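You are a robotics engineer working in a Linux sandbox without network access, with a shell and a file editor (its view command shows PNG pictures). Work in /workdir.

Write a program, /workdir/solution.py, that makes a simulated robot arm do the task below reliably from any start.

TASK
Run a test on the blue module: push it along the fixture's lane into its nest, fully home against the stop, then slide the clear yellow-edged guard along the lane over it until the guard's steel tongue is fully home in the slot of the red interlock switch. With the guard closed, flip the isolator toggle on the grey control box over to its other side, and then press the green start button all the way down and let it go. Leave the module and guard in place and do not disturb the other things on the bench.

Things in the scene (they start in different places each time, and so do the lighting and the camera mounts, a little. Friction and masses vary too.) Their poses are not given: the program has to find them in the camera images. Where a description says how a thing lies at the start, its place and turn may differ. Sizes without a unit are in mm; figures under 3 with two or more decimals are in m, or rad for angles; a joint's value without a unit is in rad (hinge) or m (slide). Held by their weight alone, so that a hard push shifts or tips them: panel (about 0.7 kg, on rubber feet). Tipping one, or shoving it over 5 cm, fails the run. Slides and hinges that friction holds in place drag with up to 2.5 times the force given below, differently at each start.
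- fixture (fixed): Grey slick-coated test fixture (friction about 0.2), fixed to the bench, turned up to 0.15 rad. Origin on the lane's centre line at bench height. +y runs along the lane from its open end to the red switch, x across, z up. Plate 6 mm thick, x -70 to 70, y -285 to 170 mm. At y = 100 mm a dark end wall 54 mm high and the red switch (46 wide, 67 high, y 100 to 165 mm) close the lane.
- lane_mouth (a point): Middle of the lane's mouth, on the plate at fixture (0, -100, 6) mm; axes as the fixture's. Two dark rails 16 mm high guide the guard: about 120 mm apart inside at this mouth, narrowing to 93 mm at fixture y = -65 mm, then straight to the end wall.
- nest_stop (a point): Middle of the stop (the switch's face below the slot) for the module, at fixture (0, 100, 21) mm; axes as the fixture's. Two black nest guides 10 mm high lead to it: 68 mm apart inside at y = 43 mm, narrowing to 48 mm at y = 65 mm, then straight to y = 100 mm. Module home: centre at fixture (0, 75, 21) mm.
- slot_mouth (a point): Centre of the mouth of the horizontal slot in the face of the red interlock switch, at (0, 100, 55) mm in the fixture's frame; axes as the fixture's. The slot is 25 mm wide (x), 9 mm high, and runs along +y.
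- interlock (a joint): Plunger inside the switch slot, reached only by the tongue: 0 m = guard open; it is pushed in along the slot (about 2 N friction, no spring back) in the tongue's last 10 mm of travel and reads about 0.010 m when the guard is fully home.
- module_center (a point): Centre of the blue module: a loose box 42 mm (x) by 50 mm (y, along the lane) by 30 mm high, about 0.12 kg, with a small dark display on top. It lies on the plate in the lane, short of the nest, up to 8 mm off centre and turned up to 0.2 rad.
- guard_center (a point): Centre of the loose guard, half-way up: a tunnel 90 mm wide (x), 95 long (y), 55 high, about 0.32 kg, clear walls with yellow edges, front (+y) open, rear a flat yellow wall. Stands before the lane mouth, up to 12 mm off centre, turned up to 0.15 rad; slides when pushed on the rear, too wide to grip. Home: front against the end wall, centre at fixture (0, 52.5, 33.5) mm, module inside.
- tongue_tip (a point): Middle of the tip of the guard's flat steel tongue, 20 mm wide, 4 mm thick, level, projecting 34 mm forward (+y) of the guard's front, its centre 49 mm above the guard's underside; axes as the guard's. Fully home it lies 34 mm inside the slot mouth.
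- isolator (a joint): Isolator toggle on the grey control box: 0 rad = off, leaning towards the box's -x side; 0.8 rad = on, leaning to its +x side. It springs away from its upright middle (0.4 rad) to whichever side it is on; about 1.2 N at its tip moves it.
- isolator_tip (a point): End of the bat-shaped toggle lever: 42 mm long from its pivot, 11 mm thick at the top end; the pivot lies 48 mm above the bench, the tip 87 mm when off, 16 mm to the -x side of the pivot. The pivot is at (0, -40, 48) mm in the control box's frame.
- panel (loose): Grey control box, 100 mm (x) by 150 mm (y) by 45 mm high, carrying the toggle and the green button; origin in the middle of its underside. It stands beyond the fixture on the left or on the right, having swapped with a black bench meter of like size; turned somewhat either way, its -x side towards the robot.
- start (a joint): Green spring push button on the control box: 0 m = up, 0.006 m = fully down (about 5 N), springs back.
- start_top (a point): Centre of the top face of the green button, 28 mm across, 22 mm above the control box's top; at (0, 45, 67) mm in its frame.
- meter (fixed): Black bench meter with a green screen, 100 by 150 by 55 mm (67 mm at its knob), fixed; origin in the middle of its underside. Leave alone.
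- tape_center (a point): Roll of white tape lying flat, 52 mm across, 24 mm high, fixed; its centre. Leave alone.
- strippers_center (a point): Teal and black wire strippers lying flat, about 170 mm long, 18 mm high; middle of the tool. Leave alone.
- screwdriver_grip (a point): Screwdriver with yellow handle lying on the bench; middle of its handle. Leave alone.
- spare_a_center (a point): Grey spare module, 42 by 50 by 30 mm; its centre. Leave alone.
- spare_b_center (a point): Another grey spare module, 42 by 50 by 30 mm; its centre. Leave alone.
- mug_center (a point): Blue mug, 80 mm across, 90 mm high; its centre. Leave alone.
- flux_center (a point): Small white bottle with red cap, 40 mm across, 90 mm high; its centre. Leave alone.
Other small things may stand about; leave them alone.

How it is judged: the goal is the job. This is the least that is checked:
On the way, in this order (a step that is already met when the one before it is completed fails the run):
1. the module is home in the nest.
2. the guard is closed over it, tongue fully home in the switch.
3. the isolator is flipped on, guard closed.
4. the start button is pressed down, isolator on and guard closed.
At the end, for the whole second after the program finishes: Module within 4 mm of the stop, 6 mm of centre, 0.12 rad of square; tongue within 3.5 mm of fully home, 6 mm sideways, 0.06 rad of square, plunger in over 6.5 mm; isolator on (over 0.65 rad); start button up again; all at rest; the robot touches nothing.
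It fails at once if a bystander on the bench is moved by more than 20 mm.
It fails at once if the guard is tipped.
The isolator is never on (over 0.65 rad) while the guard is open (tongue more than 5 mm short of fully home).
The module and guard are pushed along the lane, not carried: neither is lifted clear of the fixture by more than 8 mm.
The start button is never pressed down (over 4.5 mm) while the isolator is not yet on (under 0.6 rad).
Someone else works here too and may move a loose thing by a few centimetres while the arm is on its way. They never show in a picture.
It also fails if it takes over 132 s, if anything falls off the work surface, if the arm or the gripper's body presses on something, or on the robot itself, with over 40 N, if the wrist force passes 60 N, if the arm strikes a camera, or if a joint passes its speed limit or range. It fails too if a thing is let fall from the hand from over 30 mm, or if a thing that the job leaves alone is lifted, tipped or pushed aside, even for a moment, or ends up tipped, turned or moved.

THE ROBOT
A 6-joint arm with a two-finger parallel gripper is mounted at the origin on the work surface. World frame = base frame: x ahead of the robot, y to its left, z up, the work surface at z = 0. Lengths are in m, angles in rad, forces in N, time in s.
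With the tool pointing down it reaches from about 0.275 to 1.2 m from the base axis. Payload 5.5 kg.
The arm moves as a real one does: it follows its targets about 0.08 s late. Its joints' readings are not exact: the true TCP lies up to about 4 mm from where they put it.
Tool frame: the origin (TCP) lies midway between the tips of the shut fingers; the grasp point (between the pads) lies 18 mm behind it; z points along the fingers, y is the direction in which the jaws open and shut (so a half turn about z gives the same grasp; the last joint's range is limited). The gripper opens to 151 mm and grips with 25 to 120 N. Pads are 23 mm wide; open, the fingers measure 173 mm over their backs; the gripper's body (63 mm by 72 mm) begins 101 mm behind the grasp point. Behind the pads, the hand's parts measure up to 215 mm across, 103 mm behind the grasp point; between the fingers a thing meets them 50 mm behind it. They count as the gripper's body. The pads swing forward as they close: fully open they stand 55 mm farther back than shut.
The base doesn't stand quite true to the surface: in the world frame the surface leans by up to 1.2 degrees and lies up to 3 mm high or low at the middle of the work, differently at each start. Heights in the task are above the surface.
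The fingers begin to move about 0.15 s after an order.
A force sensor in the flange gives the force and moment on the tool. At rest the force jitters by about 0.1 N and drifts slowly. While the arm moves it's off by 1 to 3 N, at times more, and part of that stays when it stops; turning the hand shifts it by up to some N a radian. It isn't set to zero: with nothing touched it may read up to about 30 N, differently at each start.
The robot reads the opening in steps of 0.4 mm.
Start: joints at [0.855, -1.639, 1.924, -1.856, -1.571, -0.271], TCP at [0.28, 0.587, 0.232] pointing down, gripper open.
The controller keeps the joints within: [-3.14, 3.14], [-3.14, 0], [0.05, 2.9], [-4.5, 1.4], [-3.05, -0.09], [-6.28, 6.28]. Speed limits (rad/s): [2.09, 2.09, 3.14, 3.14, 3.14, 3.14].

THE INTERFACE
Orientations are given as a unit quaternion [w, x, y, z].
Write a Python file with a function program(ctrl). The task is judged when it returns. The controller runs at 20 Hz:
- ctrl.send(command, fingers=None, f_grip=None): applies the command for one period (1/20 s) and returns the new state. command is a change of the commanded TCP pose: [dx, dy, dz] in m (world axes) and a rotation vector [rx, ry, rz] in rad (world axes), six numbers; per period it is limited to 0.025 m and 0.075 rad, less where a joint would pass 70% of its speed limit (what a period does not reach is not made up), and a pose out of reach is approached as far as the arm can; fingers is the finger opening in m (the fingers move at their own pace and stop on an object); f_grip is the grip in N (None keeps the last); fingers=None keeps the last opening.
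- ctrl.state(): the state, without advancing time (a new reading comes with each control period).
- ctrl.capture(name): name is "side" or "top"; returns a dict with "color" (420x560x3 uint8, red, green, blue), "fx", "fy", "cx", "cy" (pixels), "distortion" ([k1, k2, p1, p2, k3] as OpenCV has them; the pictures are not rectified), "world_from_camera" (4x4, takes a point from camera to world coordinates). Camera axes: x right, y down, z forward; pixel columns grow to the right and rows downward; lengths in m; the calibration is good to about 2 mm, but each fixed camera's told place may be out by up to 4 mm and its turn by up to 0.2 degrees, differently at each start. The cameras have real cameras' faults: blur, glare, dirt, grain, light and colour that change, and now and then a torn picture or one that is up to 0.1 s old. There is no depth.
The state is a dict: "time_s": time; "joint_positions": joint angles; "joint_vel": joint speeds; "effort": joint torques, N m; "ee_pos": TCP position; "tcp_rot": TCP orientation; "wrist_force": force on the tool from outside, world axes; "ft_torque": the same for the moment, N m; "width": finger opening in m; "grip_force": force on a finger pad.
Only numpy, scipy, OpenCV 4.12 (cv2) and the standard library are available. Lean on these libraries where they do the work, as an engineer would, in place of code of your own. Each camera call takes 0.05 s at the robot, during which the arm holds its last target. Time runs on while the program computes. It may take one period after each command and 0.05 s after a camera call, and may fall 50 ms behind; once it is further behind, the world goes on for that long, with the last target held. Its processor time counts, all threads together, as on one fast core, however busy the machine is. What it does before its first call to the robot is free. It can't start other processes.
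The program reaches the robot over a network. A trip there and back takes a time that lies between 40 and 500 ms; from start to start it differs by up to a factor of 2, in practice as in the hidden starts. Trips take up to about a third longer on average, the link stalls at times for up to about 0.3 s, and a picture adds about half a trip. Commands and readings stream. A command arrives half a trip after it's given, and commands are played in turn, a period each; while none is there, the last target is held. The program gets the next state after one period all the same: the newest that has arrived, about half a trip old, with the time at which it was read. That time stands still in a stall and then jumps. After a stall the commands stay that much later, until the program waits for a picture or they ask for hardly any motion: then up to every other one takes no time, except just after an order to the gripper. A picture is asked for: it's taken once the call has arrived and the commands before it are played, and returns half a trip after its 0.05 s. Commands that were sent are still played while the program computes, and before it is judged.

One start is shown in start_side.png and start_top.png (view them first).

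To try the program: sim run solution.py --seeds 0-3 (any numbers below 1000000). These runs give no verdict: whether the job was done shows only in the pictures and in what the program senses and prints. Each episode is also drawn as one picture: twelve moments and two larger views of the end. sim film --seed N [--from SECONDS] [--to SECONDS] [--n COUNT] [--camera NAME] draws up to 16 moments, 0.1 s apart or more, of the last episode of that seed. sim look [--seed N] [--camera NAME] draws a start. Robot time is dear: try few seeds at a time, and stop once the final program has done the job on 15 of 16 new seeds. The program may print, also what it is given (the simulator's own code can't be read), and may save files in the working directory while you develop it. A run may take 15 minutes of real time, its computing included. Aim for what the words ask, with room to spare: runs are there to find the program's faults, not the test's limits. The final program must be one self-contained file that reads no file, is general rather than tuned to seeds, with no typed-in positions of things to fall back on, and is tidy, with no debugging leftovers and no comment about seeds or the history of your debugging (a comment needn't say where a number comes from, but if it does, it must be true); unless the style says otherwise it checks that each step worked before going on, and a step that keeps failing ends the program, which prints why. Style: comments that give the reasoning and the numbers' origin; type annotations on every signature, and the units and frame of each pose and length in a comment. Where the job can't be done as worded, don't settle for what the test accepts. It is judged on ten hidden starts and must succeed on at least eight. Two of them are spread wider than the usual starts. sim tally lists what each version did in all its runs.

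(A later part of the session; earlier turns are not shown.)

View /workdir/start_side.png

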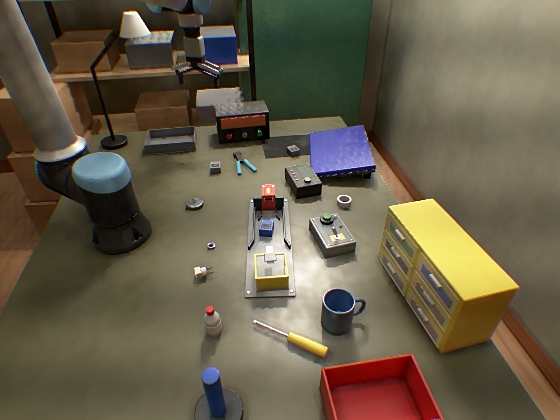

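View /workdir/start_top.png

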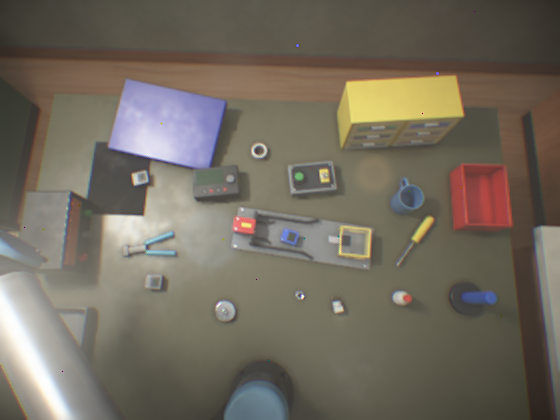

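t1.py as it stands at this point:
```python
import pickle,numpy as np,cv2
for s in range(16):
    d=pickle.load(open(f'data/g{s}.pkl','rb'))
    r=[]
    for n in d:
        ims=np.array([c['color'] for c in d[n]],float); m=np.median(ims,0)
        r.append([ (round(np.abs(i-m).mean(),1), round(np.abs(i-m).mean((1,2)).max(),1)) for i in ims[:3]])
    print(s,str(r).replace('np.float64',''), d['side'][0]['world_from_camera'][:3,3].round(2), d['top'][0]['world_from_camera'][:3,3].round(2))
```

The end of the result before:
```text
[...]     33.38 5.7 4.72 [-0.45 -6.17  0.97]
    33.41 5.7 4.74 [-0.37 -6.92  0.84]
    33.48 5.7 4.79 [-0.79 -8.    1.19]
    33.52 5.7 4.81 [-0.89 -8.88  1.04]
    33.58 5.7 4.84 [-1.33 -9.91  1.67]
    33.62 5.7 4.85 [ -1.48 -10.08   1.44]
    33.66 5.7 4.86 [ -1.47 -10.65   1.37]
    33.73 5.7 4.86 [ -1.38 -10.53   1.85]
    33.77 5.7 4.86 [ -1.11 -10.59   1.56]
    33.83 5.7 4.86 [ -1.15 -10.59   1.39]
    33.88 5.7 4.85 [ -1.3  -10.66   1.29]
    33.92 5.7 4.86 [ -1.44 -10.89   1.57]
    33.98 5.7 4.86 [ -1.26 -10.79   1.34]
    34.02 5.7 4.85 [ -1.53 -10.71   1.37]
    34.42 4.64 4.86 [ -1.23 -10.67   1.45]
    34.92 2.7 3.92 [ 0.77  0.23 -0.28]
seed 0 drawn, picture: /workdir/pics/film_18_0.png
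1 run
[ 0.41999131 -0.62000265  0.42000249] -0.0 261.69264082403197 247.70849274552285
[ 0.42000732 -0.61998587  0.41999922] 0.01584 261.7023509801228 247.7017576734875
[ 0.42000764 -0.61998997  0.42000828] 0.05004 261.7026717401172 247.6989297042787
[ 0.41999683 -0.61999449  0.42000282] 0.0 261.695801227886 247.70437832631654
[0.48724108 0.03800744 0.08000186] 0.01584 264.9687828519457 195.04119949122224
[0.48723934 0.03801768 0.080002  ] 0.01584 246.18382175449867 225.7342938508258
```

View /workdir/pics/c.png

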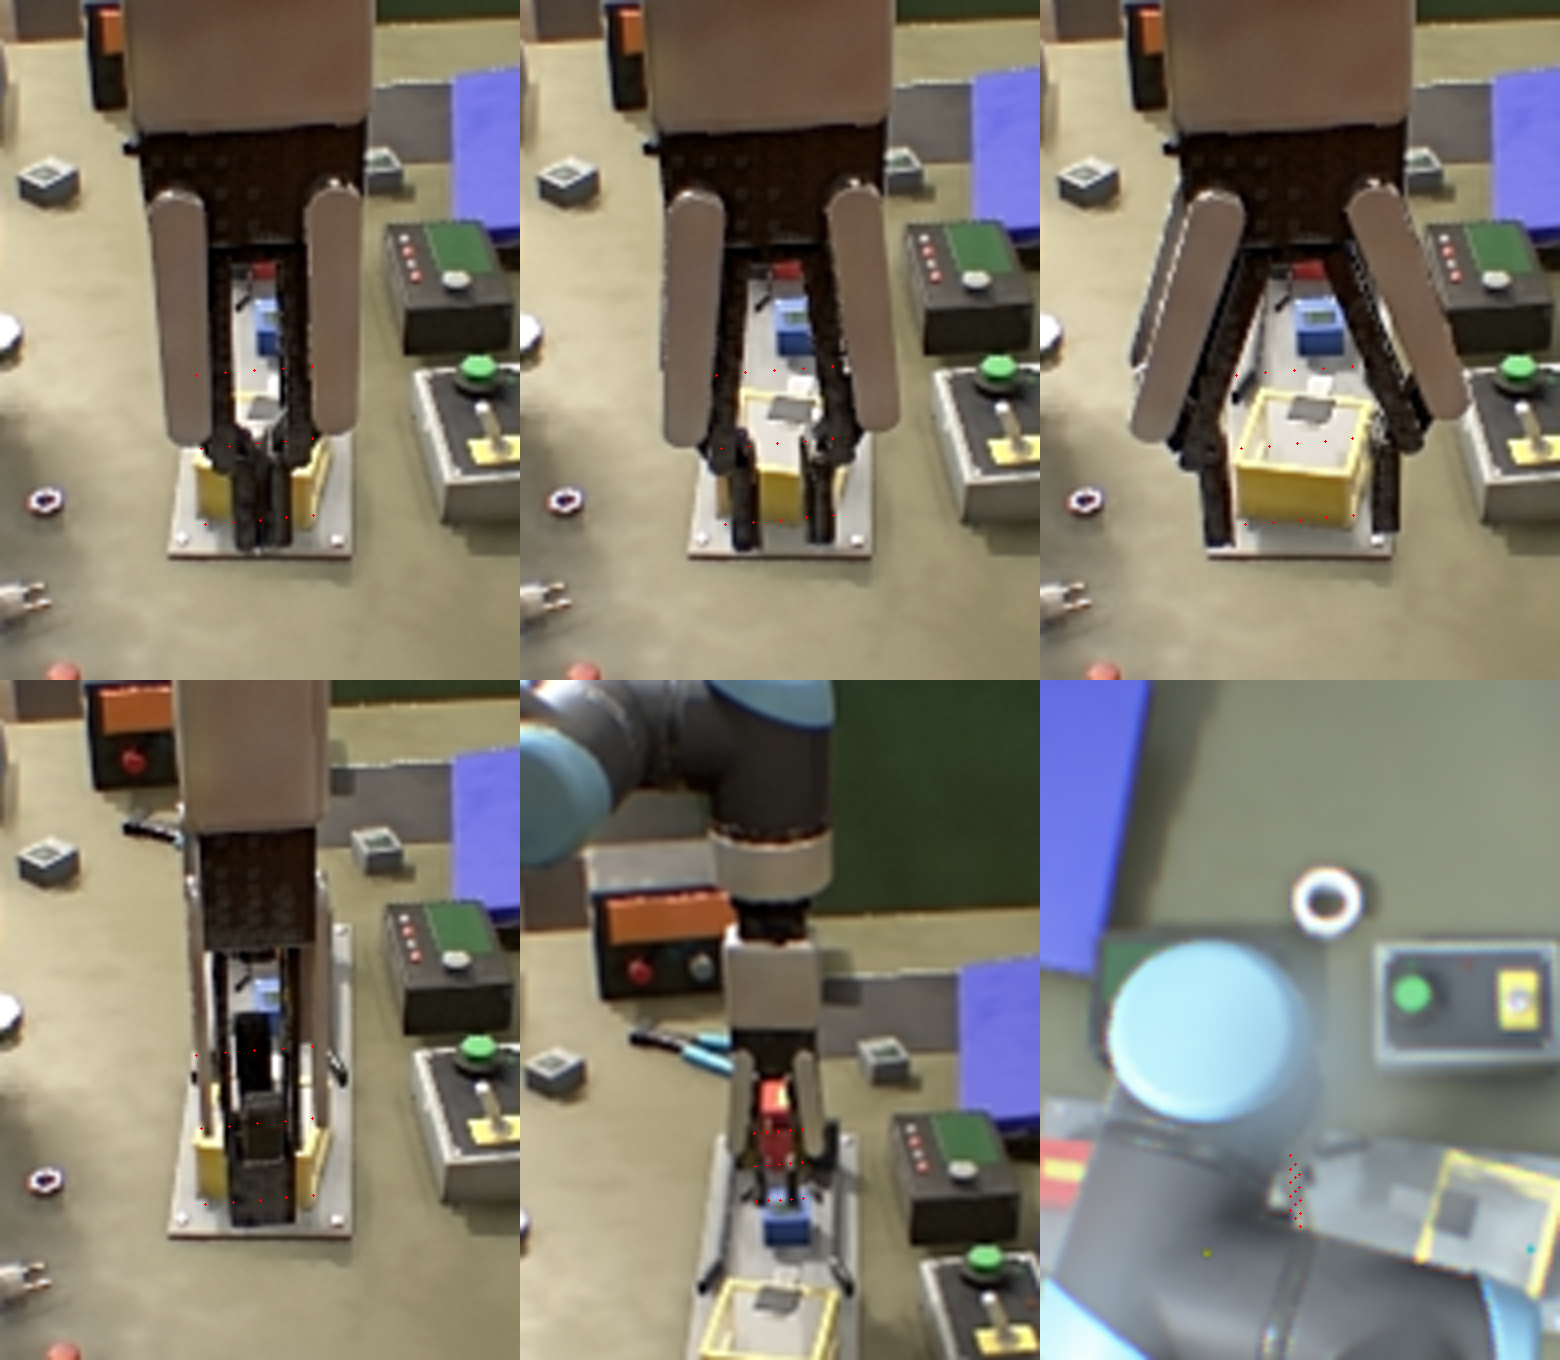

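```bash
cd /workdir; cat > solution.py <<'E'
"""Test a module: nest it, close the guard, flip the isolator, press start.

Seeing: simple box models of the things are drawn into both cameras' pictures and
moved until they match. Each face's colour is left free, so light does not matter.
Touching: the arm is stiff and its readings are old, so near a contact the command
is kept only a short "lead" ahead of the last reported position. The force can then
never be much more than stiffness times lead, however slow the link is.

Units are m, rad, N and s; "* MM" marks figures written in mm. Frames:
  world  the robot's base frame.
  lane   the fixture's frame: origin on the centre line at bench height, +y to the switch.
  own    a thing's frame: origin at bench height under its middle, axes as in the task.
A "frame" is a 4x4 matrix. A "place" is (x, y, z, yaw): a thing's own frame in the lane
frame. A "hand pose" is (x, y, z, yaw) in the world: the TCP, with the tool pointing
down and the jaws' axis at yaw from world x.
"""
from __future__ import annotations

from dataclasses import dataclass, field, replace
from typing import Any, Callable, Sequence

import cv2
import numpy as np
from scipy.spatial.transform import Rotation

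Array = np.ndarray
Colour = tuple[int, int, int]
Span = tuple[float, float]
Window = tuple[int, int, int, int]  # pixels: left, top, right, bottom

MM = 1e-3
PERIOD = 0.05  # s, the controller's
TRIES = 3  # per step; more would not fit into the time allowed


class Failure(Exception):
    """A step cannot be done; the message says why."""


def frame_of(x: float, y: float, z: float, yaw: float) -> Array:
    """Frame at (x, y, z) m in its parent, turned by yaw rad about the parent's z."""
    c, s = np.cos(yaw), np.sin(yaw)
    return np.array([[c, -s, 0, x], [s, c, 0, y], [0, 0, 1, z], [0, 0, 0, 1.0]])


def carry(frame: Array, points: Array) -> Array:
    """Points (..., 3) in m, taken from a frame to its parent."""
    return points @ frame[:3, :3].T + frame[:3, 3]


# ---------------------------------------------------------------------------- models
# Sizes here are in mm in each thing's own frame. Main sizes are the task's; trim (labels,
# wall thicknesses, bars) was read off rectified pictures. Solids are listed in drawing
# order. The colours are rough RGB values, used only by the coarse search.

BENCH, GREY, DARK, STEEL = (125, 125, 105), (150, 152, 155), (50, 50, 55), (170, 170, 170)
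RED, YELLOW, BLUE, GREEN = (215, 65, 65), (235, 210, 90), (75, 115, 210), (75, 190, 95)


@dataclass
class Solid:
    """A convex body: its visible faces (n, 4, 3) in m, anticlockwise from outside."""

    quads: Array
    colour: Colour


def placed(solids: list[Solid], frame: Array) -> list[Solid]:
    """The solids taken from a frame to its parent."""
    return [Solid(carry(frame, s.quads), s.colour) for s in solids]


def prism(outline: Sequence[Span], z0: float, z1: float, colour: Colour) -> Solid:
    """Upright prism on four anticlockwise corners (mm); a flat label if z0 == z1."""
    low = np.c_[outline, np.full(4, z0)] * MM
    high = np.c_[outline, np.full(4, z1)] * MM
    sides = [[low[i - 1], low[i], high[i], high[i - 1]] for i in range(4) if z1 > z0]
    return Solid(np.array([high, *sides]), colour)


def box(x0: float, x1: float, y0: float, y1: float, z0: float, z1: float, colour: Colour) -> Solid:
    """Box between the given bounds (mm)."""
    return prism([(x0, y0), (x1, y0), (x1, y1), (x0, y1)], z0, z1, colour)


def rail_pair(start: Span, end: Span, thickness: float, top: float) -> list[Solid]:
    """Mirrored rails on the plate; the right one's inner face runs start to end (mm, lane)."""
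    (xa, ya), (xb, yb) = start, end
    right = [(xa, ya), (xa + thickness, ya), (xb + thickness, yb), (xb, yb)]
    left = [(-x, y) for x, y in reversed(right)]
    return [prism(outline, 6, top, DARK) for outline in (right, left)]


def lever(angle: float) -> list[Solid]:
    """The toggle's lever in the control box's frame; angle 0 rad is off, 0.8 rad on."""
    pivot = frame_of(0, -40 * MM, 48 * MM, 0)
    pivot[:3, :3] = Rotation.from_rotvec([0, angle - 0.4, 0]).as_matrix()
    return placed([box(-4.5, 4.5, -4.5, 4.5, 5, 43, STEEL)], pivot)


FIXTURE = [
    box(-70, 70, -285, 170, 0, 6, GREY),  # plate
    box(-53, 53, 100, 108, 6, 60, DARK),  # end wall
    box(-23, 23, 100, 165, 6, 73, RED),  # switch
    box(-6, 6, 110, 141, 73, 73, YELLOW),  # its label
    *rail_pair((24, 65), (24, 100), 4, 16),  # nest guides
    *rail_pair((34, 43), (24, 65), 4, 16),
    *rail_pair((46.5, -65), (46.5, 100), 6, 22),  # guard rails
    *rail_pair((60, -100), (46.5, -65), 6, 22),
]
MODULE = [box(-21, 21, -25, 25, 6, 36, BLUE), box(-14, 14, -17, 6, 36, 36, DARK)]
GUARD = [
    box(-10, 10, 47.5, 81.5, 53, 57, STEEL),  # tongue
    box(-45, 45, 41.5, 47.5, 55, 61, YELLOW),  # front edge
    box(-16, 16, 16, 45, 62, 62, DARK),  # the tongue's mount
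    box(-45, -39, -47.5, 47.5, 55, 61, YELLOW),  # side edges
    box(39, 45, -47.5, 47.5, 55, 61, YELLOW),
    box(-45, 45, -47.5, -41.5, 6, 61, YELLOW),  # rear wall
]
PANEL = [
    box(-50, 50, -75, 75, 0, 45, GREY),
    box(-43, 43, -68, 68, 45, 45, DARK),  # face plate
    box(-24, 24, -56, -24, 45, 45, YELLOW),  # the toggle's label
    box(-8, 8, -48, -32, 45, 51, STEEL),  # the toggle's nut
    box(-17, 17, 28, 62, 45, 55, DARK),  # collar and button, as squares of the discs' area
    box(-12.4, 12.4, 32.6, 57.4, 55, 67, GREEN),
]


# ---------------------------------------------------------------------------- seeing

# RGB to brightness, red-green and yellow-blue: shadows and glare stay mostly in the first.
OPPONENT = np.float32(np.array([[1, 1, 1], [1, -1, 0], [1, 1, -2]]).T / np.sqrt([3, 2, 6]))


@dataclass
class View:
    """A camera's picture (opponent colours), calibration, and frame in the world."""

    image: Array
    matrix: Array
    distortion: Array
    frame: Array

    def project(self, points: Array) -> Array:
        """Pixels (..., 2) of world points (..., 3) in m."""
        local = carry(np.linalg.inv(self.frame), points.reshape(-1, 3))
        pixels = cv2.projectPoints(local, np.zeros(3), np.zeros(3), self.matrix, self.distortion)[0]
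        return pixels.reshape(*points.shape[:-1], 2)

    def shifted(self, offset: Array) -> View:
        """The view with its camera moved by offset (m, world)."""
        return replace(self, frame=frame_of(*offset, 0) @ self.frame)

    def window(self, solids: list[Solid]) -> Window:
        """The part of the picture that holds the solids (world), with 7 pixels around them."""
        pixels = self.project(np.concatenate([s.quads for s in solids])).reshape(-1, 2)
        size = np.array(self.image.shape[1::-1])
        low = np.clip(pixels.min(0) - 7, 0, size - 8).astype(int)
        high = np.clip(pixels.max(0) + 8, low + 8, size).astype(int)
        return low[0], low[1], high[0], high[1]


def photograph(ctrl: Any, camera: str, count: int) -> View:
    """The median of count pictures; three are enough to outvote a torn one."""
    shots = [ctrl.capture(camera) for _ in range(count)]
    image = np.median([s["color"] for s in shots], axis=0).astype(np.float32) @ OPPONENT
    s = shots[0]
    matrix = np.array([[s["fx"], 0, s["cx"]], [0, s["fy"], s["cy"]], [0, 0, 1]])
    return View(image, matrix, np.array(s["distortion"], float), np.array(s["world_from_camera"]))


def face_count(solids: list[Solid]) -> int:
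    """How many faces the solids have."""
    return sum(len(s.quads) for s in solids)


def render(view: View, solids: list[Solid], window: Window, palette: Array, blur: float) -> Array:
    """Draw solids (world) with edges blur pixels soft, so the picture is smooth in their pose.

    The palette has a row for each face and a last one for the background.
    """
    left, top, right, bottom = window
    corners = np.float32(view.project(np.concatenate([s.quads for s in solids])) - [left, top])
    edges = np.roll(corners, -1, 1) - corners
    facing = edges[:, 0, 0] * edges[:, 1, 1] < edges[:, 0, 1] * edges[:, 1, 0]
    # tanh(0.85 d / blur) is close to a step blurred by a Gaussian of that width.
    lengths = np.linalg.norm(edges, axis=2, keepdims=True) + 1e-9
    inward = edges[..., ::-1] * np.float32([0.85 / blur, -0.85 / blur]) / lengths
    offsets = (inward * corners).sum(2)
    picture = np.tile(palette[-1], (bottom - top, right - left, 1))
    last = 0
    for solid in solids:
        first, last = last, last + len(solid.quads)
        faces = first + np.flatnonzero(facing[first:last])
        outline = corners[first:last].reshape(-1, 2)
        u0, v0 = np.maximum(outline.min(0) - 3 * blur, 0).astype(int)
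        u1, v1 = np.minimum(outline.max(0) + 3 * blur + 2, picture.shape[1::-1]).astype(int)
        if u1 <= u0 or v1 <= v0 or not len(faces):
            continue
        u, v = np.arange(u0, u1, dtype=np.float32), np.arange(v0, v1, dtype=np.float32)[:, None]
        normal, offset = inward[faces][..., None, None], offsets[faces][..., None, None]
        step = np.tanh(normal[:, :, 0] * u + (normal[:, :, 1] * v - offset))
        # Adding opposite edges' steps stays right for faces thinner than the blur.
        cover = np.maximum(step[:, :2] + step[:, 2:], 0).prod(1) / 4
        part = picture[v0:v1, u0:u1]
        part *= 1 - cover.sum(0)[..., None]
        part += np.tensordot(cover, palette[faces], (0, 0))
    return picture


def detail(image: Array) -> Array:
    """The image without its slow changes of light."""
    return image - cv2.blur(image, (11, 11)).reshape(image.shape)


def levelled(image: Array) -> Array:
    """The image's detail at an even local contrast, colour counting twice brightness."""
    fine = detail(image * np.float32([1, 2, 2]))
    energy = cv2.blur((fine**2).sum(2), (15, 15))
    return fine / np.sqrt(energy + np.median(energy) + 0.1 * energy.mean() + 1)[..., None]


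@dataclass
class Region:
    """Where a coarse search looks, in the frame it is given."""

    xs: Span  # m
    ys: Span  # m
    yaws: Array  # rad
    height: float  # m, of the plane in which most of the thing's edges lie
    step: float  # m


def search(views: list[View], solids: list[Solid], ground: Colour, frame: Array, region: Region,
           count: int) -> list[Array]:
    """The count best places (m, rad, in frame), by template matching in plan views."""
    step, yaws = region.step, region.yaws
    low, middle = np.array([region.xs[0], region.ys[0]]), np.mean([region.xs, region.ys], axis=1)
    cells = (np.ptp([region.xs, region.ys], axis=1) / step).astype(int) + 1
    corners = np.concatenate([s.quads for s in solids]).reshape(-1, 3)
    reach = np.max([np.abs(carry(frame_of(0, 0, 0, yaw), corners)[:, :2]) for yaw in yaws], (0, 1))
    border = (reach / step).astype(int) + 6
    palette = np.float32([s.colour for s in solids for _ in s.quads] + [ground]) @ OPPONENT

    def pixels(view: View, origin: Array, size: Sequence[int]) -> Array:
        """Pixels of a plan grid of size cells from origin (m, in frame), plus the border."""
        axes = [o + step * np.arange(-b, n + b) for o, n, b in zip(origin, size, border)]
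        grid = np.stack(np.meshgrid(*axes, [region.height], indexing="ij"), -1)[:, :, 0]
        return np.float32(view.project(carry(frame, grid)))

    def plan(image: Array, at: Array) -> Array:
        """The image sampled at a plan grid's pixels."""
        return levelled(cv2.remap(image, at, None, cv2.INTER_LINEAR, None, cv2.BORDER_REPLICATE))

    scores = np.zeros((len(yaws), *cells), np.float32)
    for view in views:
        seen = plan(cv2.GaussianBlur(view.image, (0, 0), 0.8), pixels(view, low, cells))
        at = pixels(view, middle, (1, 1))
        for score, yaw in zip(scores, yaws):
            model = placed(solids, frame @ frame_of(*middle, 0, yaw))
            window = view.window(model)
            template = plan(render(view, model, window, palette, 1.0), at - np.float32(window[:2]))
            bright, tint = (cv2.matchTemplate(seen[..., c].copy(), template[..., c].copy(), cv2.TM_CCORR)
                            for c in (slice(0, 1), slice(1, 3)))
            # Glare can turn a dark face white, so brightness counts with either sign.
            score += (np.abs(bright) + tint) / (template**2).sum()
    places = []
    for _ in range(count):
        k, i, j = np.unravel_index(scores.argmax(), scores.shape)
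        places.append(np.array([*(low + step * np.array([i, j])), 0, yaws[k]]))
        scores[:, max(i - 5, 0):i + 6, max(j - 5, 0):j + 6] = -np.inf
    return places


class Match:
    """A target in front of a backdrop (both world), coloured to agree best with a view."""

    def __init__(self, view: View, backdrop: list[Solid], target: list[Solid], blur: float) -> None:
        solids = backdrop + target
        self.blur = blur  # pixels
        self.window = left, top, right, bottom = view.window(target)
        cover = render(view, solids, self.window, np.eye(face_count(solids) + 1, dtype="f4"), blur)
        self.mask = cv2.dilate(cover[..., face_count(backdrop):-1].sum(2), np.ones((5, 5))) > 0.3
        used = np.flatnonzero(cover.sum((0, 1)) > 0.5)
        self.basis = detail(cover[..., used].copy())[self.mask].astype(float)
        # The pictures are already about 0.87 pixels soft; add what is missing to blur.
        soft = cv2.GaussianBlur(view.image[top:bottom, left:right], (0, 0), np.sqrt(blur**2 - 0.75))
        seen = detail(soft)[self.mask]
        # Reweighted least squares: what the model lacks (shadows, dirt, fingers) counts little.
        weight = np.ones(len(seen))
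        for _ in range(3):
            weighted = self.basis.T * weight
            self.solver = np.linalg.solve(weighted @ self.basis + 0.02 * np.eye(len(used)), weighted)
            self.residual = seen - self.basis @ (self.solver @ seen)
            noise = 1.48 * np.median(np.abs(self.residual), 0) + 1
            weight = 1 / (1 + ((self.residual / noise) ** 2).sum(1) / 12)
        # Blur and model error tie neighbouring pixels together: count 20 as one reading.
        self.scale = np.sqrt(weight / 20)[:, None] / noise
        self.quality = float(1 - (self.residual**2).sum() / (seen**2).sum())  # share explained
        self.palette = np.zeros((cover.shape[2], 3), np.float32)
        self.palette[used] = self.solver @ seen
        self.drawn = cover @ self.palette

    def change(self, view: View, backdrop: list[Solid], target: list[Solid]) -> Array:
        """What a slightly moved scene changes in the picture that no recolouring could."""
        drawn = render(view, backdrop + target, self.window, self.palette, self.blur)
        change = detail(drawn - self.drawn)[self.mask]
        return ((change - self.basis @ (self.solver @ change)) * self.scale).ravel()


Scene = tuple[View, list[Solid], list[Solid]]  # view, backdrop, target


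def refine(scenes: Callable[[Array], list[Scene]], start: Array, spread: Array) -> tuple[Array, float]:
    """Gauss-Newton fit of parameters (m or rad) believed to lie within spread of start.

    Returns them and the best view's quality, since glare may spoil the other view.
    """
    nudge = 1e-4  # m or rad: far below a pixel, far above rounding
    params = start.copy()
    for blur in (1.5, 1.5, 1.0, 1.0, 1.0, 1.0):  # pixels; soft at first to pull in from afar
        matches = [Match(*scene, blur) for scene in scenes(params)]
        residual = np.concatenate([(m.residual * m.scale).ravel() for m in matches])
        slopes = np.array([np.concatenate([m.change(*s) for m, s in zip(matches, scenes(params + d))])
                           for d in nudge * np.eye(len(params))]) / nudge
        params += np.linalg.solve(slopes @ slopes.T + np.diag(spread**-2),
                                  slopes @ residual + (start - params) / spread**2)
    return params, max(m.quality for m in matches)


@dataclass
class Thing:
    """A loose thing: its model, where to search for it (lane frame), and where it was seen."""

    name: str
    solids: list[Solid]
    on_fixture: bool
    region: Region
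    hover: float  # m above the bench: fingertips above it here don't hide it from the side
    place: Array = field(default_factory=lambda: np.zeros(4))  # lane frame
    side_bias: Array = field(default_factory=lambda: np.zeros(4))  # side-only place minus place
    side_quality: float = 0.0  # of the side-only fit when both cameras were free


class Eyes:
    """Finds the fixture once, then the loose things relative to it."""

    # Right fits explain 0.55 to 0.9 of the detail (0.35 to 0.55 for the fixture, whose
    # picture has the module and guard in it); fits in a wrong place explain under 0.2.
    GOOD, GOOD_FIXTURE = 0.4, 0.25

    def __init__(self, ctrl: Any) -> None:
        self.ctrl = ctrl
        self.offsets = {"side": np.zeros(3), "top": np.zeros(3)}  # m, world: camera corrections
        self.lane = np.eye(4)  # the lane frame in the world

    def view(self, camera: str, count: int) -> View:
        """A new view from the camera's corrected place."""
        return photograph(self.ctrl, camera, count).shifted(self.offsets[camera])

    def find_fixture(self) -> list[View]:
        """Set the lane frame and the camera corrections; return the corrected views."""
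        def lane_of(params: Array) -> Array:
            """Lane frame from a world place and the bench's lean about world x and y."""
            lane = frame_of(*params[:4])
            lane[:3, :3] = Rotation.from_rotvec([*params[4:6], 0]).as_matrix() @ lane[:3, :3]
            return lane

        def scenes(params: Array) -> list[Scene]:
            """The fixture in each view; the last six parameters move the two cameras."""
            model = placed(FIXTURE, lane_of(params))
            return [(v.shifted(o), [], model) for v, o in zip(views, params[6:].reshape(2, 3))]

        # The bench ahead of the robot (world), and twice the turn that the task gives.
        region = Region((0.25, 0.75), (-0.4, 0.4), np.linspace(-0.3, 0.3, 13), 20 * MM, 4 * MM)
        # Place, lean and camera errors; a told camera is out by 4 mm plus 0.2 degrees at most.
        spread = np.array([0.05, 0.05, 2.5 * MM, 0.3, 0.01, 0.01] + [3 * MM] * 6)
        for _ in range(TRIES):
            views = [photograph(self.ctrl, camera, 3) for camera in self.offsets]
            for start in search(views, FIXTURE, BENCH, np.eye(4), region, 2):
                params, quality = refine(scenes, np.r_[start, np.zeros(8)], spread)
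                if quality > self.GOOD_FIXTURE:
                    self.lane = lane_of(params)
                    self.offsets = dict(zip(self.offsets, params[6:].reshape(2, 3)))
                    return [view for view, _, _ in scenes(params)]
        raise Failure("the fixture is not to be seen")

    def fit(self, thing: Thing, views: list[View], start: Array) -> tuple[Array, float]:
        """The thing's place (lane frame) near start, and the fit's quality."""
        backdrop = placed(FIXTURE, self.lane) if thing.on_fixture else []

        def scenes(place: Array) -> list[Scene]:
            """The thing at place in each view."""
            model = placed(thing.solids, self.lane @ frame_of(*place))
            return [(view, backdrop, model) for view in views]

        # Height is free only off the fixture, where the lean tells, and only in stereo.
        rise = 3 * MM if len(views) > 1 and not thing.on_fixture else 1e-6
        return refine(scenes, start, np.array([0.02, 0.02, rise, 0.3]))

    def find(self, thing: Thing, views: list[View]) -> None:
        """Find the thing anywhere in its region, in unobstructed side and top views."""
        ground = GREY if thing.on_fixture else BENCH
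        for start in search(views, thing.solids, ground, self.lane, thing.region, 4):
            place, quality = self.fit(thing, views, start)
            if quality > self.GOOD:
                side_place, thing.side_quality = self.fit(thing, views[:1], place)
                thing.place, thing.side_bias = place, side_place - place
                return
        raise Failure(f"the {thing.name} is not to be seen")

    def follow(self, thing: Thing, view: View) -> bool:
        """Update the thing's place from the side view alone; False if that is unclear."""
        x, y, z, yaw = thing.place
        near = 60 * MM  # "a few centimetres"
        region = replace(thing.region, xs=(x - near, x + near), ys=(y - near, y + near),
                         yaws=yaw + np.linspace(-0.4, 0.4, 9))
        ground = GREY if thing.on_fixture else BENCH
        found = search([view], thing.solids, ground, self.lane, region, 1)[0] + [0, 0, z, 0]
        starts = [found] if np.hypot(*(found[:2] - [x, y])) < 6 * MM else [found, thing.place]
        place, quality = max((self.fit(thing, [view], s) for s in starts), key=lambda fit: fit[1])
        if quality < max(self.GOOD, 0.7 * thing.side_quality):
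            return False
        thing.place = place - thing.side_bias
        return True

    def lever_evidence(self, panel: Thing, view: View) -> float:
        """Log ratio of the misfits of an off and an on lever: positive if it looks on."""
        frame = self.lane @ frame_of(*(panel.place + panel.side_bias))
        levers = [placed(lever(angle), frame) for angle in (0, 0.8)]
        body = placed(PANEL, frame)
        misfits = []
        for shown in levers:
            match = Match(view, [], body + shown, 1.0)
            swept = render(view, levers[0] + levers[1], match.window,
                           np.float32([[1]] * 2 * face_count(shown) + [[0]]), 1.0)
            misfits.append((match.residual**2).sum(1) @ swept[match.mask][:, 0])
        return float(np.log(misfits[0] / misfits[1]))


# ---------------------------------------------------------------------------- moving

@dataclass
class Stroke:
    """What a guarded stroke felt, one row per period."""

    positions: Array  # TCP, m, world
    forces: Array  # N, world, less the reading at rest
    blocked: bool


class Arm:
    """Moves the downward-pointing hand and keeps track of the commanded pose."""

    def __init__(self, ctrl: Any) -> None:
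        self.ctrl = ctrl
        self.state = ctrl.state()
        jaws = Rotation.from_quat(np.roll(self.state["tcp_rot"], -1)).as_matrix()[:, 1]
        self.pose = np.r_[self.state["ee_pos"], np.arctan2(jaws[1], jaws[0])]  # hand pose
        self.opening: float | None = None  # m
        self.lag = 0.8  # s from a command to its reading; the slowest link's until measured
        self.rest_force = np.zeros(3)  # N, world

    def step(self, pose: Array) -> None:
        """Command a hand pose for one period."""
        change = pose - self.pose
        self.state = self.ctrl.send([*change[:3], 0.0, 0.0, change[3]], fingers=self.opening)
        self.pose = pose

    def lead(self) -> float:
        """How far (m) the command is ahead of the last reported position."""
        return float(np.linalg.norm(self.pose[:3] - self.state["ee_pos"]))

    def travel(self, goal: Array, speed: float = 0.35) -> None:
        """Move smoothly through free air to a hand pose; speed is the peak, in m/s."""
        start = self.pose
        length = np.linalg.norm(goal[:3] - start[:3])
        # Smoothstep peaks at 1.5 times its mean speed and accelerates at 6 L / T^2, here
        # held to 1.5 m/s^2; turning is held to 1 rad/s. All are well within the limits.
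        duration = max(1.5 * length / speed, 2 * np.sqrt(length), 1.5 * abs(goal[3] - start[3]))
        shares = np.linspace(0, 1, int(duration / PERIOD) + 3)
        shares = shares**2 * (3 - 2 * shares)
        lags = []
        for k in range(1, len(shares)):
            self.step(start + shares[k] * (goal - start))
            done = (self.state["ee_pos"] - start[:3]) @ (goal - start)[:3] / (length**2 + 1e-12)
            if length > 0.1 and 0.05 < done < 0.95:
                lags.append((k - np.interp(done, shares, np.arange(len(shares)))) * PERIOD)
        if len(lags) >= 5:
            self.lag = float(np.clip(np.median(lags), 0.25, 0.9))

    def settle(self) -> None:
        """Wait until hand and fingers are seen to have arrived, then zero the force."""
        for _ in range(int(4 / PERIOD)):
            self.step(self.pose)
            if self.lead() < 0.15 * MM and abs(self.state["width"] - self.opening) < 1.5 * MM:
                readings = []
                for _ in range(8):
                    self.step(self.pose)
                    readings.append(self.state["wrist_force"])
                self.rest_force = np.mean(readings[3:], axis=0)  # the first still ring
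                return
        raise Failure("the hand did not arrive where it was sent")

    def stroke(self, path: Array, leads: Array, limit: float,
               enough: Callable[[Stroke], bool] | None = None) -> Stroke:
        """Follow hand poses until the force passes limit (N), enough says so, or they end.

        leads[i] is the lead (m) allowed from pose i on; it sets the speed too.
        """
        along = np.r_[0, np.cumsum(np.linalg.norm(np.diff(path[:, :3], axis=0), axis=1))]
        positions, forces, done, speed = [], [], 0.0, 0.0
        deadline = self.state["time_s"] + 40
        while self.state["time_s"] < deadline:
            lead = leads[np.searchsorted(along, done + speed * PERIOD, "right") - 1]
            # Speed up gently (0.1 m/s^2): jerks show in the force reading.
            speed = min(lead / self.lag, speed + 0.1 * PERIOD)
            done = min(done + np.clip(1.15 * lead - self.lead(), 0, speed * PERIOD), along[-1])
            self.step(np.array([np.interp(done, along, column) for column in path.T]))
            positions.append(self.state["ee_pos"])
            forces.append(self.state["wrist_force"] - self.rest_force)
            felt = Stroke(np.array(positions), np.array(forces), np.linalg.norm(forces[-1]) > limit)
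            if felt.blocked or (enough and enough(felt)) or (done == along[-1] and self.lead() < 0.5 * MM):
                return felt
        raise Failure("the hand makes no headway")


# ---------------------------------------------------------------------------- the job

PAD_HALF_WIDTH = 11.5 * MM  # tool x: from the TCP to the pads' pushing edges
FINGER_THICKNESS = 11 * MM  # tool y: (173 - 151) / 2
DOUBT = 10 * MM  # how far cameras and joints together may put a thing from where it is
# Leads, m. Measured stiffness is 9 N/mm along the lane and 27 N/mm downwards.
LEAD_FREE = 16 * MM  # where nothing can block
LEAD_WARY = 3.5 * MM  # where a jam is possible but not expected: about 40 N if head-on
LEAD_STOP = 2 * MM  # onto a stop: about 25 N
LEAD_DOWN = 0.8 * MM  # down onto a stop: about 25 N


@dataclass
class Push:
    """How a thing is pushed home. Lengths in m; y values are its centre's, lane frame."""

    half_length: float
    home: float
    opening: float  # two spread fingers hold its heading, as one could not
    height: float  # of the fingertips above the bench
    funnel: Span  # y from just before its front meets the funnel until it is through
    wary_from: float  # y from which it may jam again
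    force: float  # N that show it is blocked
    tolerance: float  # in y, for being seen at home


# Module: its front meets the guides at y = 43 mm and is through them at 65 mm; the tips
# are at its mid-height; sliding takes under 1 N.
MODULE_PUSH = Push(25 * MM, 75 * MM, 16 * MM, 21 * MM, (14 * MM, 40 * MM), 40 * MM, 5.0, 4 * MM)
# Guard: its front meets the rails at y = -100 mm and is through at -65 mm; the tongue
# reaches the slot at a centre y of 18.5 mm. The tips are high enough to keep the fingers'
# wider links above the roof. Plunger (up to 5 N), sliding and sensor error stay under 11 N.
GUARD_PUSH = Push(47.5 * MM, 52.5 * MM, 40 * MM, 35 * MM, (-150 * MM, -104 * MM), 13 * MM, 11.0, 3.5 * MM)


class Job:
    """The four steps, each looked at first and checked afterwards."""

    def __init__(self, ctrl: Any) -> None:
        self.arm = Arm(ctrl)
        self.eyes = Eyes(ctrl)
        self.aside = self.arm.pose  # the start pose hides nothing from either camera
        self.slip = 0.0  # m along the lane: where the joints feel a thing minus where it is seen
        self.doubt = DOUBT  # m, what remains unknown of that
        # The module and guard lie in the lane; the control box beyond it, on either side.
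        self.module = Thing("module", MODULE, True, Region(
            (-0.04, 0.04), (-0.1, 0.09), np.linspace(-0.6, 0.6, 9), 30 * MM, 2 * MM), 0.115)
        self.guard = Thing("guard", GUARD, True, Region(
            (-0.06, 0.06), (-0.28, 0.07), np.linspace(-0.5, 0.5, 11), 50 * MM, 3 * MM), 0.135)
        self.panel = Thing("control box", PANEL, False, Region(
            (0.08, 0.44), (-0.5, 0.5), np.linspace(-0.8, 0.8, 17), 45 * MM, 4 * MM), 0.16)

    def hand(self, place: Array, x: float, y: float, z: float) -> Array:
        """Hand pose at (x, y, z) m in the own frame of a place, jaws along its x."""
        frame = self.eyes.lane @ frame_of(0, self.slip, 0, 0) @ frame_of(*place)
        return np.r_[carry(frame, np.array([x, y, z])), np.arctan2(frame[1, 0], frame[0, 0])]

    def go(self, goal: Array) -> None:
        """Reach a hand pose by a level move at the higher of the two heights."""
        level = max(self.arm.pose[2], goal[2])
        for x, y, _, yaw in (self.arm.pose, goal):
            self.arm.travel(np.array([x, y, level, yaw]))
        self.arm.travel(goal)

    def look(self, thing: Thing) -> View:
        """See the thing afresh from just above it, since someone may have moved it.

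        There the arm blocks the top camera, so only if the side view is unclear does it
        stand aside for both. Returns the side view.
        """
        self.go(self.hand(thing.place, 0, 0, thing.hover))
        for count in (1, 3):
            view = self.eyes.view("side", count)
            if self.eyes.follow(thing, view):
                return view
        self.go(self.aside)
        views = [self.eyes.view(camera, 3) for camera in ("side", "top")]
        self.eyes.find(thing, views)
        self.go(self.hand(thing.place, 0, 0, thing.hover))
        return views[0]

    def push_once(self, thing: Thing, push: Push) -> float | None:
        """Push the thing up the lane; return its centre's y (m, lane) if the hand was stopped."""
        x0, y0, _, yaw0 = thing.place
        behind = -push.half_length - PAD_HALF_WIDTH  # the TCP's y in the thing's frame
        gap = self.doubt + 3 * MM
        # The pads grip far better than the slick plate, so the thing follows them: square it
        # over the first 20 mm and bring it to the centre line by the middle of the funnel.
        ys = np.arange(y0, max(y0, push.home) + self.doubt + 2 * MM, MM)
        xs = np.interp(ys, [y0, max(np.mean(push.funnel), y0 + 20 * MM)], [x0, 0])
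        yaws = np.interp(ys, [y0, y0 + 20 * MM], [yaw0, 0])
        path = [self.hand(thing.place, 0, behind - gap, push.height)]
        path += [self.hand(np.array([x, y, 0, yaw]), 0, behind, push.height) for x, y, yaw in zip(xs, ys, yaws)]
        ys = np.r_[y0 - gap, ys]
        in_funnel = (ys > push.funnel[0] - self.doubt) & (ys < push.funnel[1])
        leads = np.where(in_funnel | (ys >= push.wary_from), LEAD_WARY, LEAD_FREE)
        leads[ys > push.home - self.doubt] = LEAD_STOP

        self.go(path[0])
        self.arm.settle()
        felt = self.arm.stroke(np.array(path), leads, push.force)
        # Back off before rising, or the pads would drag the thing up with them.
        self.arm.travel(self.arm.pose - np.r_[8 * MM * self.eyes.lane[:3, 1], 0])
        y = carry(np.linalg.inv(self.eyes.lane), felt.positions[-1])[1] - self.slip - behind
        thing.place = np.array([np.interp(y, ys[1:], xs), y, 0, np.interp(y, ys[1:], yaws)])
        return y if felt.blocked else None

    def push_home(self, thing: Thing, push: Push) -> None:
        """Push until the thing is both felt and seen to be home."""
        self.arm.opening = push.opening
        self.look(thing)
        for _ in range(TRIES):
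            stopped = self.push_once(thing, push)
            self.look(thing)
            x, y, _, yaw = thing.place
            print(f"{thing.name}: seen at x {x / MM:.1f} mm, y {y / MM:.1f} mm, yaw {yaw:.3f} rad; "
                  + ("no stop felt" if stopped is None else f"stop felt at y {stopped / MM:.1f} mm"))
            felt_home = stopped is not None and abs(stopped - push.home) < self.doubt + 2 * MM
            if felt_home and abs(y - push.home) < push.tolerance + 2 * MM and abs(x) < 6 * MM:
                # The stop's place is known, so touching it ties the joints to the cameras.
                self.slip += stopped - push.home
                self.doubt = 3 * MM
                return
        raise Failure(f"the {thing.name} does not go home")

    def flip_isolator(self) -> None:
        """Push the lever past its middle with the back of the shut fingers."""
        self.arm.opening = 0.0
        view = self.look(self.panel)
        print("lever", self.eyes.lever_evidence(self.panel, view))
        for _ in range(1):
            path = np.array([self.hand(self.panel.place, x * MM - FINGER_THICKNESS, -40 * MM, 74 * MM) for x in (-35, 1)])
            self.go(path[0])
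            self.arm.settle()
            felt = self.arm.stroke(path, np.full(2, 3 * MM), 4.0)
            self.arm.travel(self.hand(self.panel.place, -22 * MM, -40 * MM, 74 * MM))
            view = self.look(self.panel)
            print("lever", self.eyes.lever_evidence(self.panel, view))

    def press_start(self) -> None:
        """Press the button until it bottoms out, and let it go."""
        path = np.array([self.hand(self.panel.place, 0, 45 * MM, z * MM) for z in (80, 50)])
        self.go(path[0])
        self.arm.settle()
        self.arm.stroke(path, np.full(2, 3 * MM), 2.0)
        self.arm.stroke(np.array([self.arm.pose, path[1]]), np.full(2, LEAD_DOWN), 11.0)
        self.arm.travel(self.hand(self.panel.place, 0, 45 * MM, self.panel.hover))

    def run(self) -> None:
        """Survey the bench, then do the steps in order."""
        views = self.eyes.find_fixture()
        for thing in (self.module, self.guard, self.panel):
            self.eyes.find(thing, views)
        self.push_home(self.module, MODULE_PUSH)
        self.push_home(self.guard, GUARD_PUSH)
        self.flip_isolator()
        self.press_start()
        self.arm.settle()


def program(ctrl: Any) -> None:
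    """Do the job, or stop and say why not."""
    try:
        Job(ctrl).run()
        print("done")
    except Failure as failure:
        print(f"stopped: {failure}")
E
cat > off.py <<'E'
import pickle,time,sys,numpy as np,cv2
import solution as S
cv2.setNumThreads(1); np.set_printoptions(precision=1,suppress=True,linewidth=200)
class C:
    def __init__(s,d): s.d=d; s.i={'side':0,'top':0}
    def capture(s,n): s.i[n]+=1; return s.d[n][(s.i[n]-1)%3]
    def state(s): return dict(ee_pos=np.zeros(3),tcp_rot=np.array([0,.8457,.5337,0]))
if __name__=='__main__':
  for s in range(16):
    c=C(pickle.load(open(f'data/g{s}.pkl','rb'))); j=S.Job(c); t=time.process_time()
    V=j.eyes.find_fixture(); t1=time.process_time()
    print(s,j.eyes.lane[:3,3]*1e3,j.eyes.lane[2,:2]*1e3,j.eyes.offsets['side']*1e3,j.eyes.offsets['top']*1e3)
    for th in (j.module,j.guard,j.panel): j.eyes.find(th,V)
    t2=time.process_time(); v=j.eyes.view('side',1)
    for th in (j.module,j.guard,j.panel):
        p=th.place.copy(); ok=j.eyes.follow(th,v)
        print('   ',th.name[:5],p*1e3,th.side_bias*1e3,round(th.side_quality,2),ok,(th.place-p)*1e3)
    print('    lever %.2f'%j.eyes.lever_evidence(j.panel,v),'t %.1f %.1f %.1f'%(t1-t,t2-t1,time.process_time()-t2))
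E
export OMP_NUM_THREADS=1 OPENBLAS_NUM_THREADS=1; python3 off.py
```

```text
0 [496.1  96.5   1.6] [ 0.3 12.1] [ 3.8  0.1 -0.6] [-1.7  0.1 -1. ]
    modul [ 4.9 -3.   0.  93. ] [  0.4   1.4  -0.  -19.1] 0.75 True [-0.   0.  -0.   1.3]
    guard [   1.1 -204.8    0.  -149.8] [ 1.2  1.9 -0.   1.6] 0.73 True [-0.   0.  -0.  -0.3]
    contr [ 181.6 -166.1   -0.1  139.4] [ 0.7  0.1 -0.   5.5] 0.71 True [ 0.   0.  -0.  -0.2]
    lever -1.38 t 1.7 1.4 0.4
1 [475.3  75.5  -3. ] [-9.5  8.2] [2.1 1.  4. ] [ 4.7 -0.5  1.3]
    modul [ 3.9 -4.6  0.  52.3] [ 0.6  0.1 -0.   9.1] 0.7 True [ 0.   0.  -0.  -2.8]
    guard [   8.7 -209.2    0.  -134.7] [  0.7   1.1  -0.  -13.9] 0.8 True [-0.   0.  -0.   3.1]
    contr [ 155.9 -278.1   -0.4  -12.3] [ 1.2 -0.2 -0.   0.7] 0.73 True [0.  0.  0.  0.3]
    lever -1.38 t 1.7 1.6 0.5
2 [426.4 -74.1  -1.8] [10.5  3.7] [ 2.2 -2.2  1.6] [-0.2  3.9  1.1]
    modul [   2.1   -6.6   -0.  -191.1] [ -0.1  -0.8  -0.  -23.7] 0.78 True [ 0.   0.1 -0.  -3.3]
    guard [  -4.  -213.    -0.   -96.9] [ 1.8 -0.9  0.   1.1] 0.6 True [ 0.   0.  -0.   0.2]
    contr [169.1 -25.3  -2.2  60.4] [0.5 0.3 0.  5.6] 0.64 True [ 0. -0. -0.  0.]
    lever -1.70 t 1.4 1.4 0.6
3 [493.2  -4.5  -1.7] [18.2 -1.1] [ 2.3 -0.6  4.1] [ 3.5  0.5 -0.8]
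    modul [  3.9 -20.2   0.  -25.8] [-0.3  0.1 -0.  -2.5] 0.68 True [-0.  -0.   0.  -1.1]
    guard [  -2.  -211.9    0.   115.7] [-0.4  0.7 -0.   2.4] 0.74 True [-0.  -0.  -0.  -0.6]
    contr [169.  -39.2  -0.5 268.2] [-0.3  0.2 -0.   2.9] 0.63 True [-0.1  0.   0.  -0.9]
    lever -1.18 t 1.5 1.4 0.6
4 [467.1  87.7   0.7] [0.1 2.8] [ 3.3 -1.5 -0. ] [ 2.   1.6 -1.1]
    modul [-2.4 -8.   0.  47.1] [ 0.2  1.6 -0.  -1.4] 0.79 True [-0.1 -0.  -0.   5.8]
    guard [  -9.8 -217.9    0.   -36.4] [ 0.4  1.6 -0.  -4.1] 0.8 True [-0.  -0.   0.  -0.1]
    contr [ 190.1 -161.2   -0.8  266.9] [ 2.   0.1 -0.   1.7] 0.69 True [-0.1 -0.   0.   1.4]
    lever -1.28 t 1.4 1.4 0.5
5 [485.2  33.8  -0.8] [ 8.6 10.7] [ 2.5 -2.6 -1.2] [1.6 3.  2.8]
    modul [  -6.6  -14.5   -0.  -187.9] [-0.  -1.1 -0.   3.6] 0.76 True [ 0.  -0.  -0.   0.4]
    guard [  -9.4 -206.4   -0.   -68.8] [ 0.8 -2.1 -0.  -7.2] 0.76 True [ 0.  -0.1  0.   0.9]
    contr [ 160.9 -284.    -6.2  124.9] [ 0.9 -0.1 -0.  -1. ] 0.69 True [-0.   0.  -0.  -0.1]
    lever -1.48 t 1.3 1.5 0.5
6 [481.   59.3   0.5] [-7.1  6.5] [-0.9 -1.8 -1. ] [2.5 2.3 0.8]
    modul [  8.2  -8.8   0.  -55.4] [ -0.1   1.1   0.  -14.6] 0.81 True [ 0.   0.  -0.  -1.7]
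    guard [   3.8 -220.9    0.    96.7] [-0.6  1.5  0.  -3.1] 0.79 True [ 0.  -0.1  0.  -0.8]
    contr [ 179.4 -286.7    1.1  105.4] [-0.6  0.2 -0.  -2.7] 0.67 True [-0.  -0.  -0.   0.2]
    lever -1.30 t 1.4 1.4 0.4
7 [511.6 -95.1   0.5] [12.9 11.3] [ 4.3 -0.8  1.2] [ 2.9  3.7 -0.1]
    modul [ -1.7  -2.7   0.  -21.3] [ 0.1  0.1  0.  -9.7] 0.79 True [-0.  -0.  -0.   0.3]
    guard [  -0.1 -205.7   -0.    89.5] [-0.6 -0.1 -0.   8.6] 0.66 True [ 0.   0.  -0.   0.1]
    contr [166.4 -60.8  -0.9  -5.4] [ 0.6 -0.1 -0.  -1. ] 0.66 True [ 0.   0.   0.  -0.2]
    lever -1.21 t 1.4 1.4 0.5
8 [455.2 -46.   -1.3] [9.1 2.6] [4.8 0.1 2.8] [2.9 0.6 0.2]
    modul [   5.4  -10.7    0.  -130.2] [ 0.3  0.2 -0.  -5.1] 0.75 True [0.  0.  0.  1.6]
    guard [ -11.7 -212.4    0.   145.3] [ 0.2  2.  -0.  -9.2] 0.75 True [-0.  -0.   0.  -0.2]
    contr [190.9  18.3  -3.2 261. ] [ 0.4  0.  -0.   3.3] 0.72 True [ 0.   0.   0.  -0.6]
    lever -1.09 t 1.3 1.4 0.5
9 [497.5  29.8  -0.8] [-1.5 -0.7] [ 5.5 -0.1  1.7] [-3.9  1.6  0.8]
    modul [  3.4  -2.2   0.  190.5] [  0.2   0.7   0.  -11.6] 0.7 True [-0.  -0.  -0.  -0.9]
    guard [ -10.6 -214.     0.  -134.6] [ 0.3  1.   0.  -2.1] 0.76 True [-0.  -0.  -0.   0.1]
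    contr [ 163.9 -117.7   -0.6  152.4] [ 0.4 -0.  -0.   2. ] 0.72 True [-0.  -0.  -0.  -0.4]
    lever -1.31 t 1.4 1.4 0.4
10 [435.5  10.1   1. ] [-12.6  12.5] [ 5.4 -2.  -1.1] [1.2 5.6 1.9]
    modul [  -5.1   -4.9    0.  -118.9] [ 0.3  1.   0.  -0.6] 0.82 True [ 0.   0.  -0.  -1.7]
    guard [   7.9 -223.8    0.  -119.3] [1.9 3.6 0.  1. ] 0.69 True [-0.1  0.   0.  -0.1]
    contr [ 170.1 -205.9    2.1 -153.6] [ 1.   0.6 -0.  -1.1] 0.75 True [-0.   0.1 -0.   0.4]
    lever -1.25 t 1.4 1.4 0.6
11 [477.  -20.   -1.1] [ 7.6 -3.1] [ 2.5 -0.5  0.9] [4.9 0.9 1.6]
    modul [ -6.8 -16.6   0.    2.5] [ 0.3  0.2 -0.  -4.1] 0.8 True [ 0.   0.1  0.  -3.8]
    guard [ -10.6 -221.9    0.   -35.7] [ 0.   0.3 -0.  -1.4] 0.76 True [-0.1  0.   0.   1.8]
    contr [171.4 -45.5   0.6  -0.9] [ 1.4 -0.2 -0.   1.7] 0.7 True [-0.  -0.1 -0.  -0.5]
    lever -1.48 t 1.4 1.4 0.4
12 [446.9 -39.5  -0.4] [13.  -0.5] [ 4.6 -0.7  2.4] [-1.7  2.7 -0.6]
    modul [  -2.1  -15.3    0.  -157.9] [  0.3   0.8  -0.  -10. ] 0.82 True [-0.1  0.   0.   1.9]
    guard [   9.4 -203.9    0.    13.8] [ 0.3  0.7  0.  -3.1] 0.8 True [ 0.  -0.1 -0.  -0.2]
    contr [244.6  25.6   3.  222.7] [ 0.8  0.2 -0.   9. ] 0.74 True [ 0.  -0.1 -0.   0.2]
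    lever -1.26 t 1.3 1.3 0.4
13 [459.6 -77.3   0.5] [-5.   2.7] [ 3.4 -1.   0.9] [-1.6  2.3 -1. ]
    modul [  -6.6   -1.6   -0.  -213.2] [ -0.3  -0.2   0.  -10.2] 0.81 True [-0.  -0.  -0.  -1.9]
    guard [   9.9 -204.3    0.    92.3] [-0.1  0.5 -0.  -1.3] 0.67 True [ 0.  0. -0.  0.]
    contr [165.9  21.5  -2.3  76.7] [ 0.1  0.1 -0.   2.8] 0.7 True [ 0.  -0.   0.  -0.1]
    lever -1.21 t 1.3 1.3 0.6
14 [428.6   3.6  -2.2] [  4.4 -18.2] [ 2.1 -0.3  5.1] [ 2.6  1.7 -1.3]
    modul [  1.2 -11.   -0.  -92.3] [  0.2  -0.5  -0.  -14. ] 0.82 True [-0.   0.   0.   2.2]
    guard [  -2.1 -217.4   -0.   -27.6] [ 0.  -1.5  0.   1.4] 0.77 True [ 0.  -0.   0.   0.1]
    contr [ 207.5 -126.8   -2.   -53.5] [ 0.7 -0.1 -0.  -1.6] 0.76 True [-0.   0.  -0.  -0.1]
    lever -0.90 t 1.5 1.4 0.4
15 [436.9 -78.2  -3.1] [-0.7  3.9] [ 4.3 -0.8  3.8] [3.5 2.4 1.8]
    modul [  1.2 -13.2  -0.  204.2] [-0.1 -0.6  0.   1. ] 0.77 True [ 0.   0.  -0.  -2.6]
    guard [  -1.4 -213.5   -0.    62.7] [-0.  -0.6  0.   0.5] 0.72 True [-0.  -0.1  0.   0.1]
    contr [168.6   8.4  -0.8  85.1] [ 0.4 -0.1 -0.  -5.9] 0.68 True [-0.   0.   0.   0.4]
    lever -1.58 t 1.5 1.3 0.5
```

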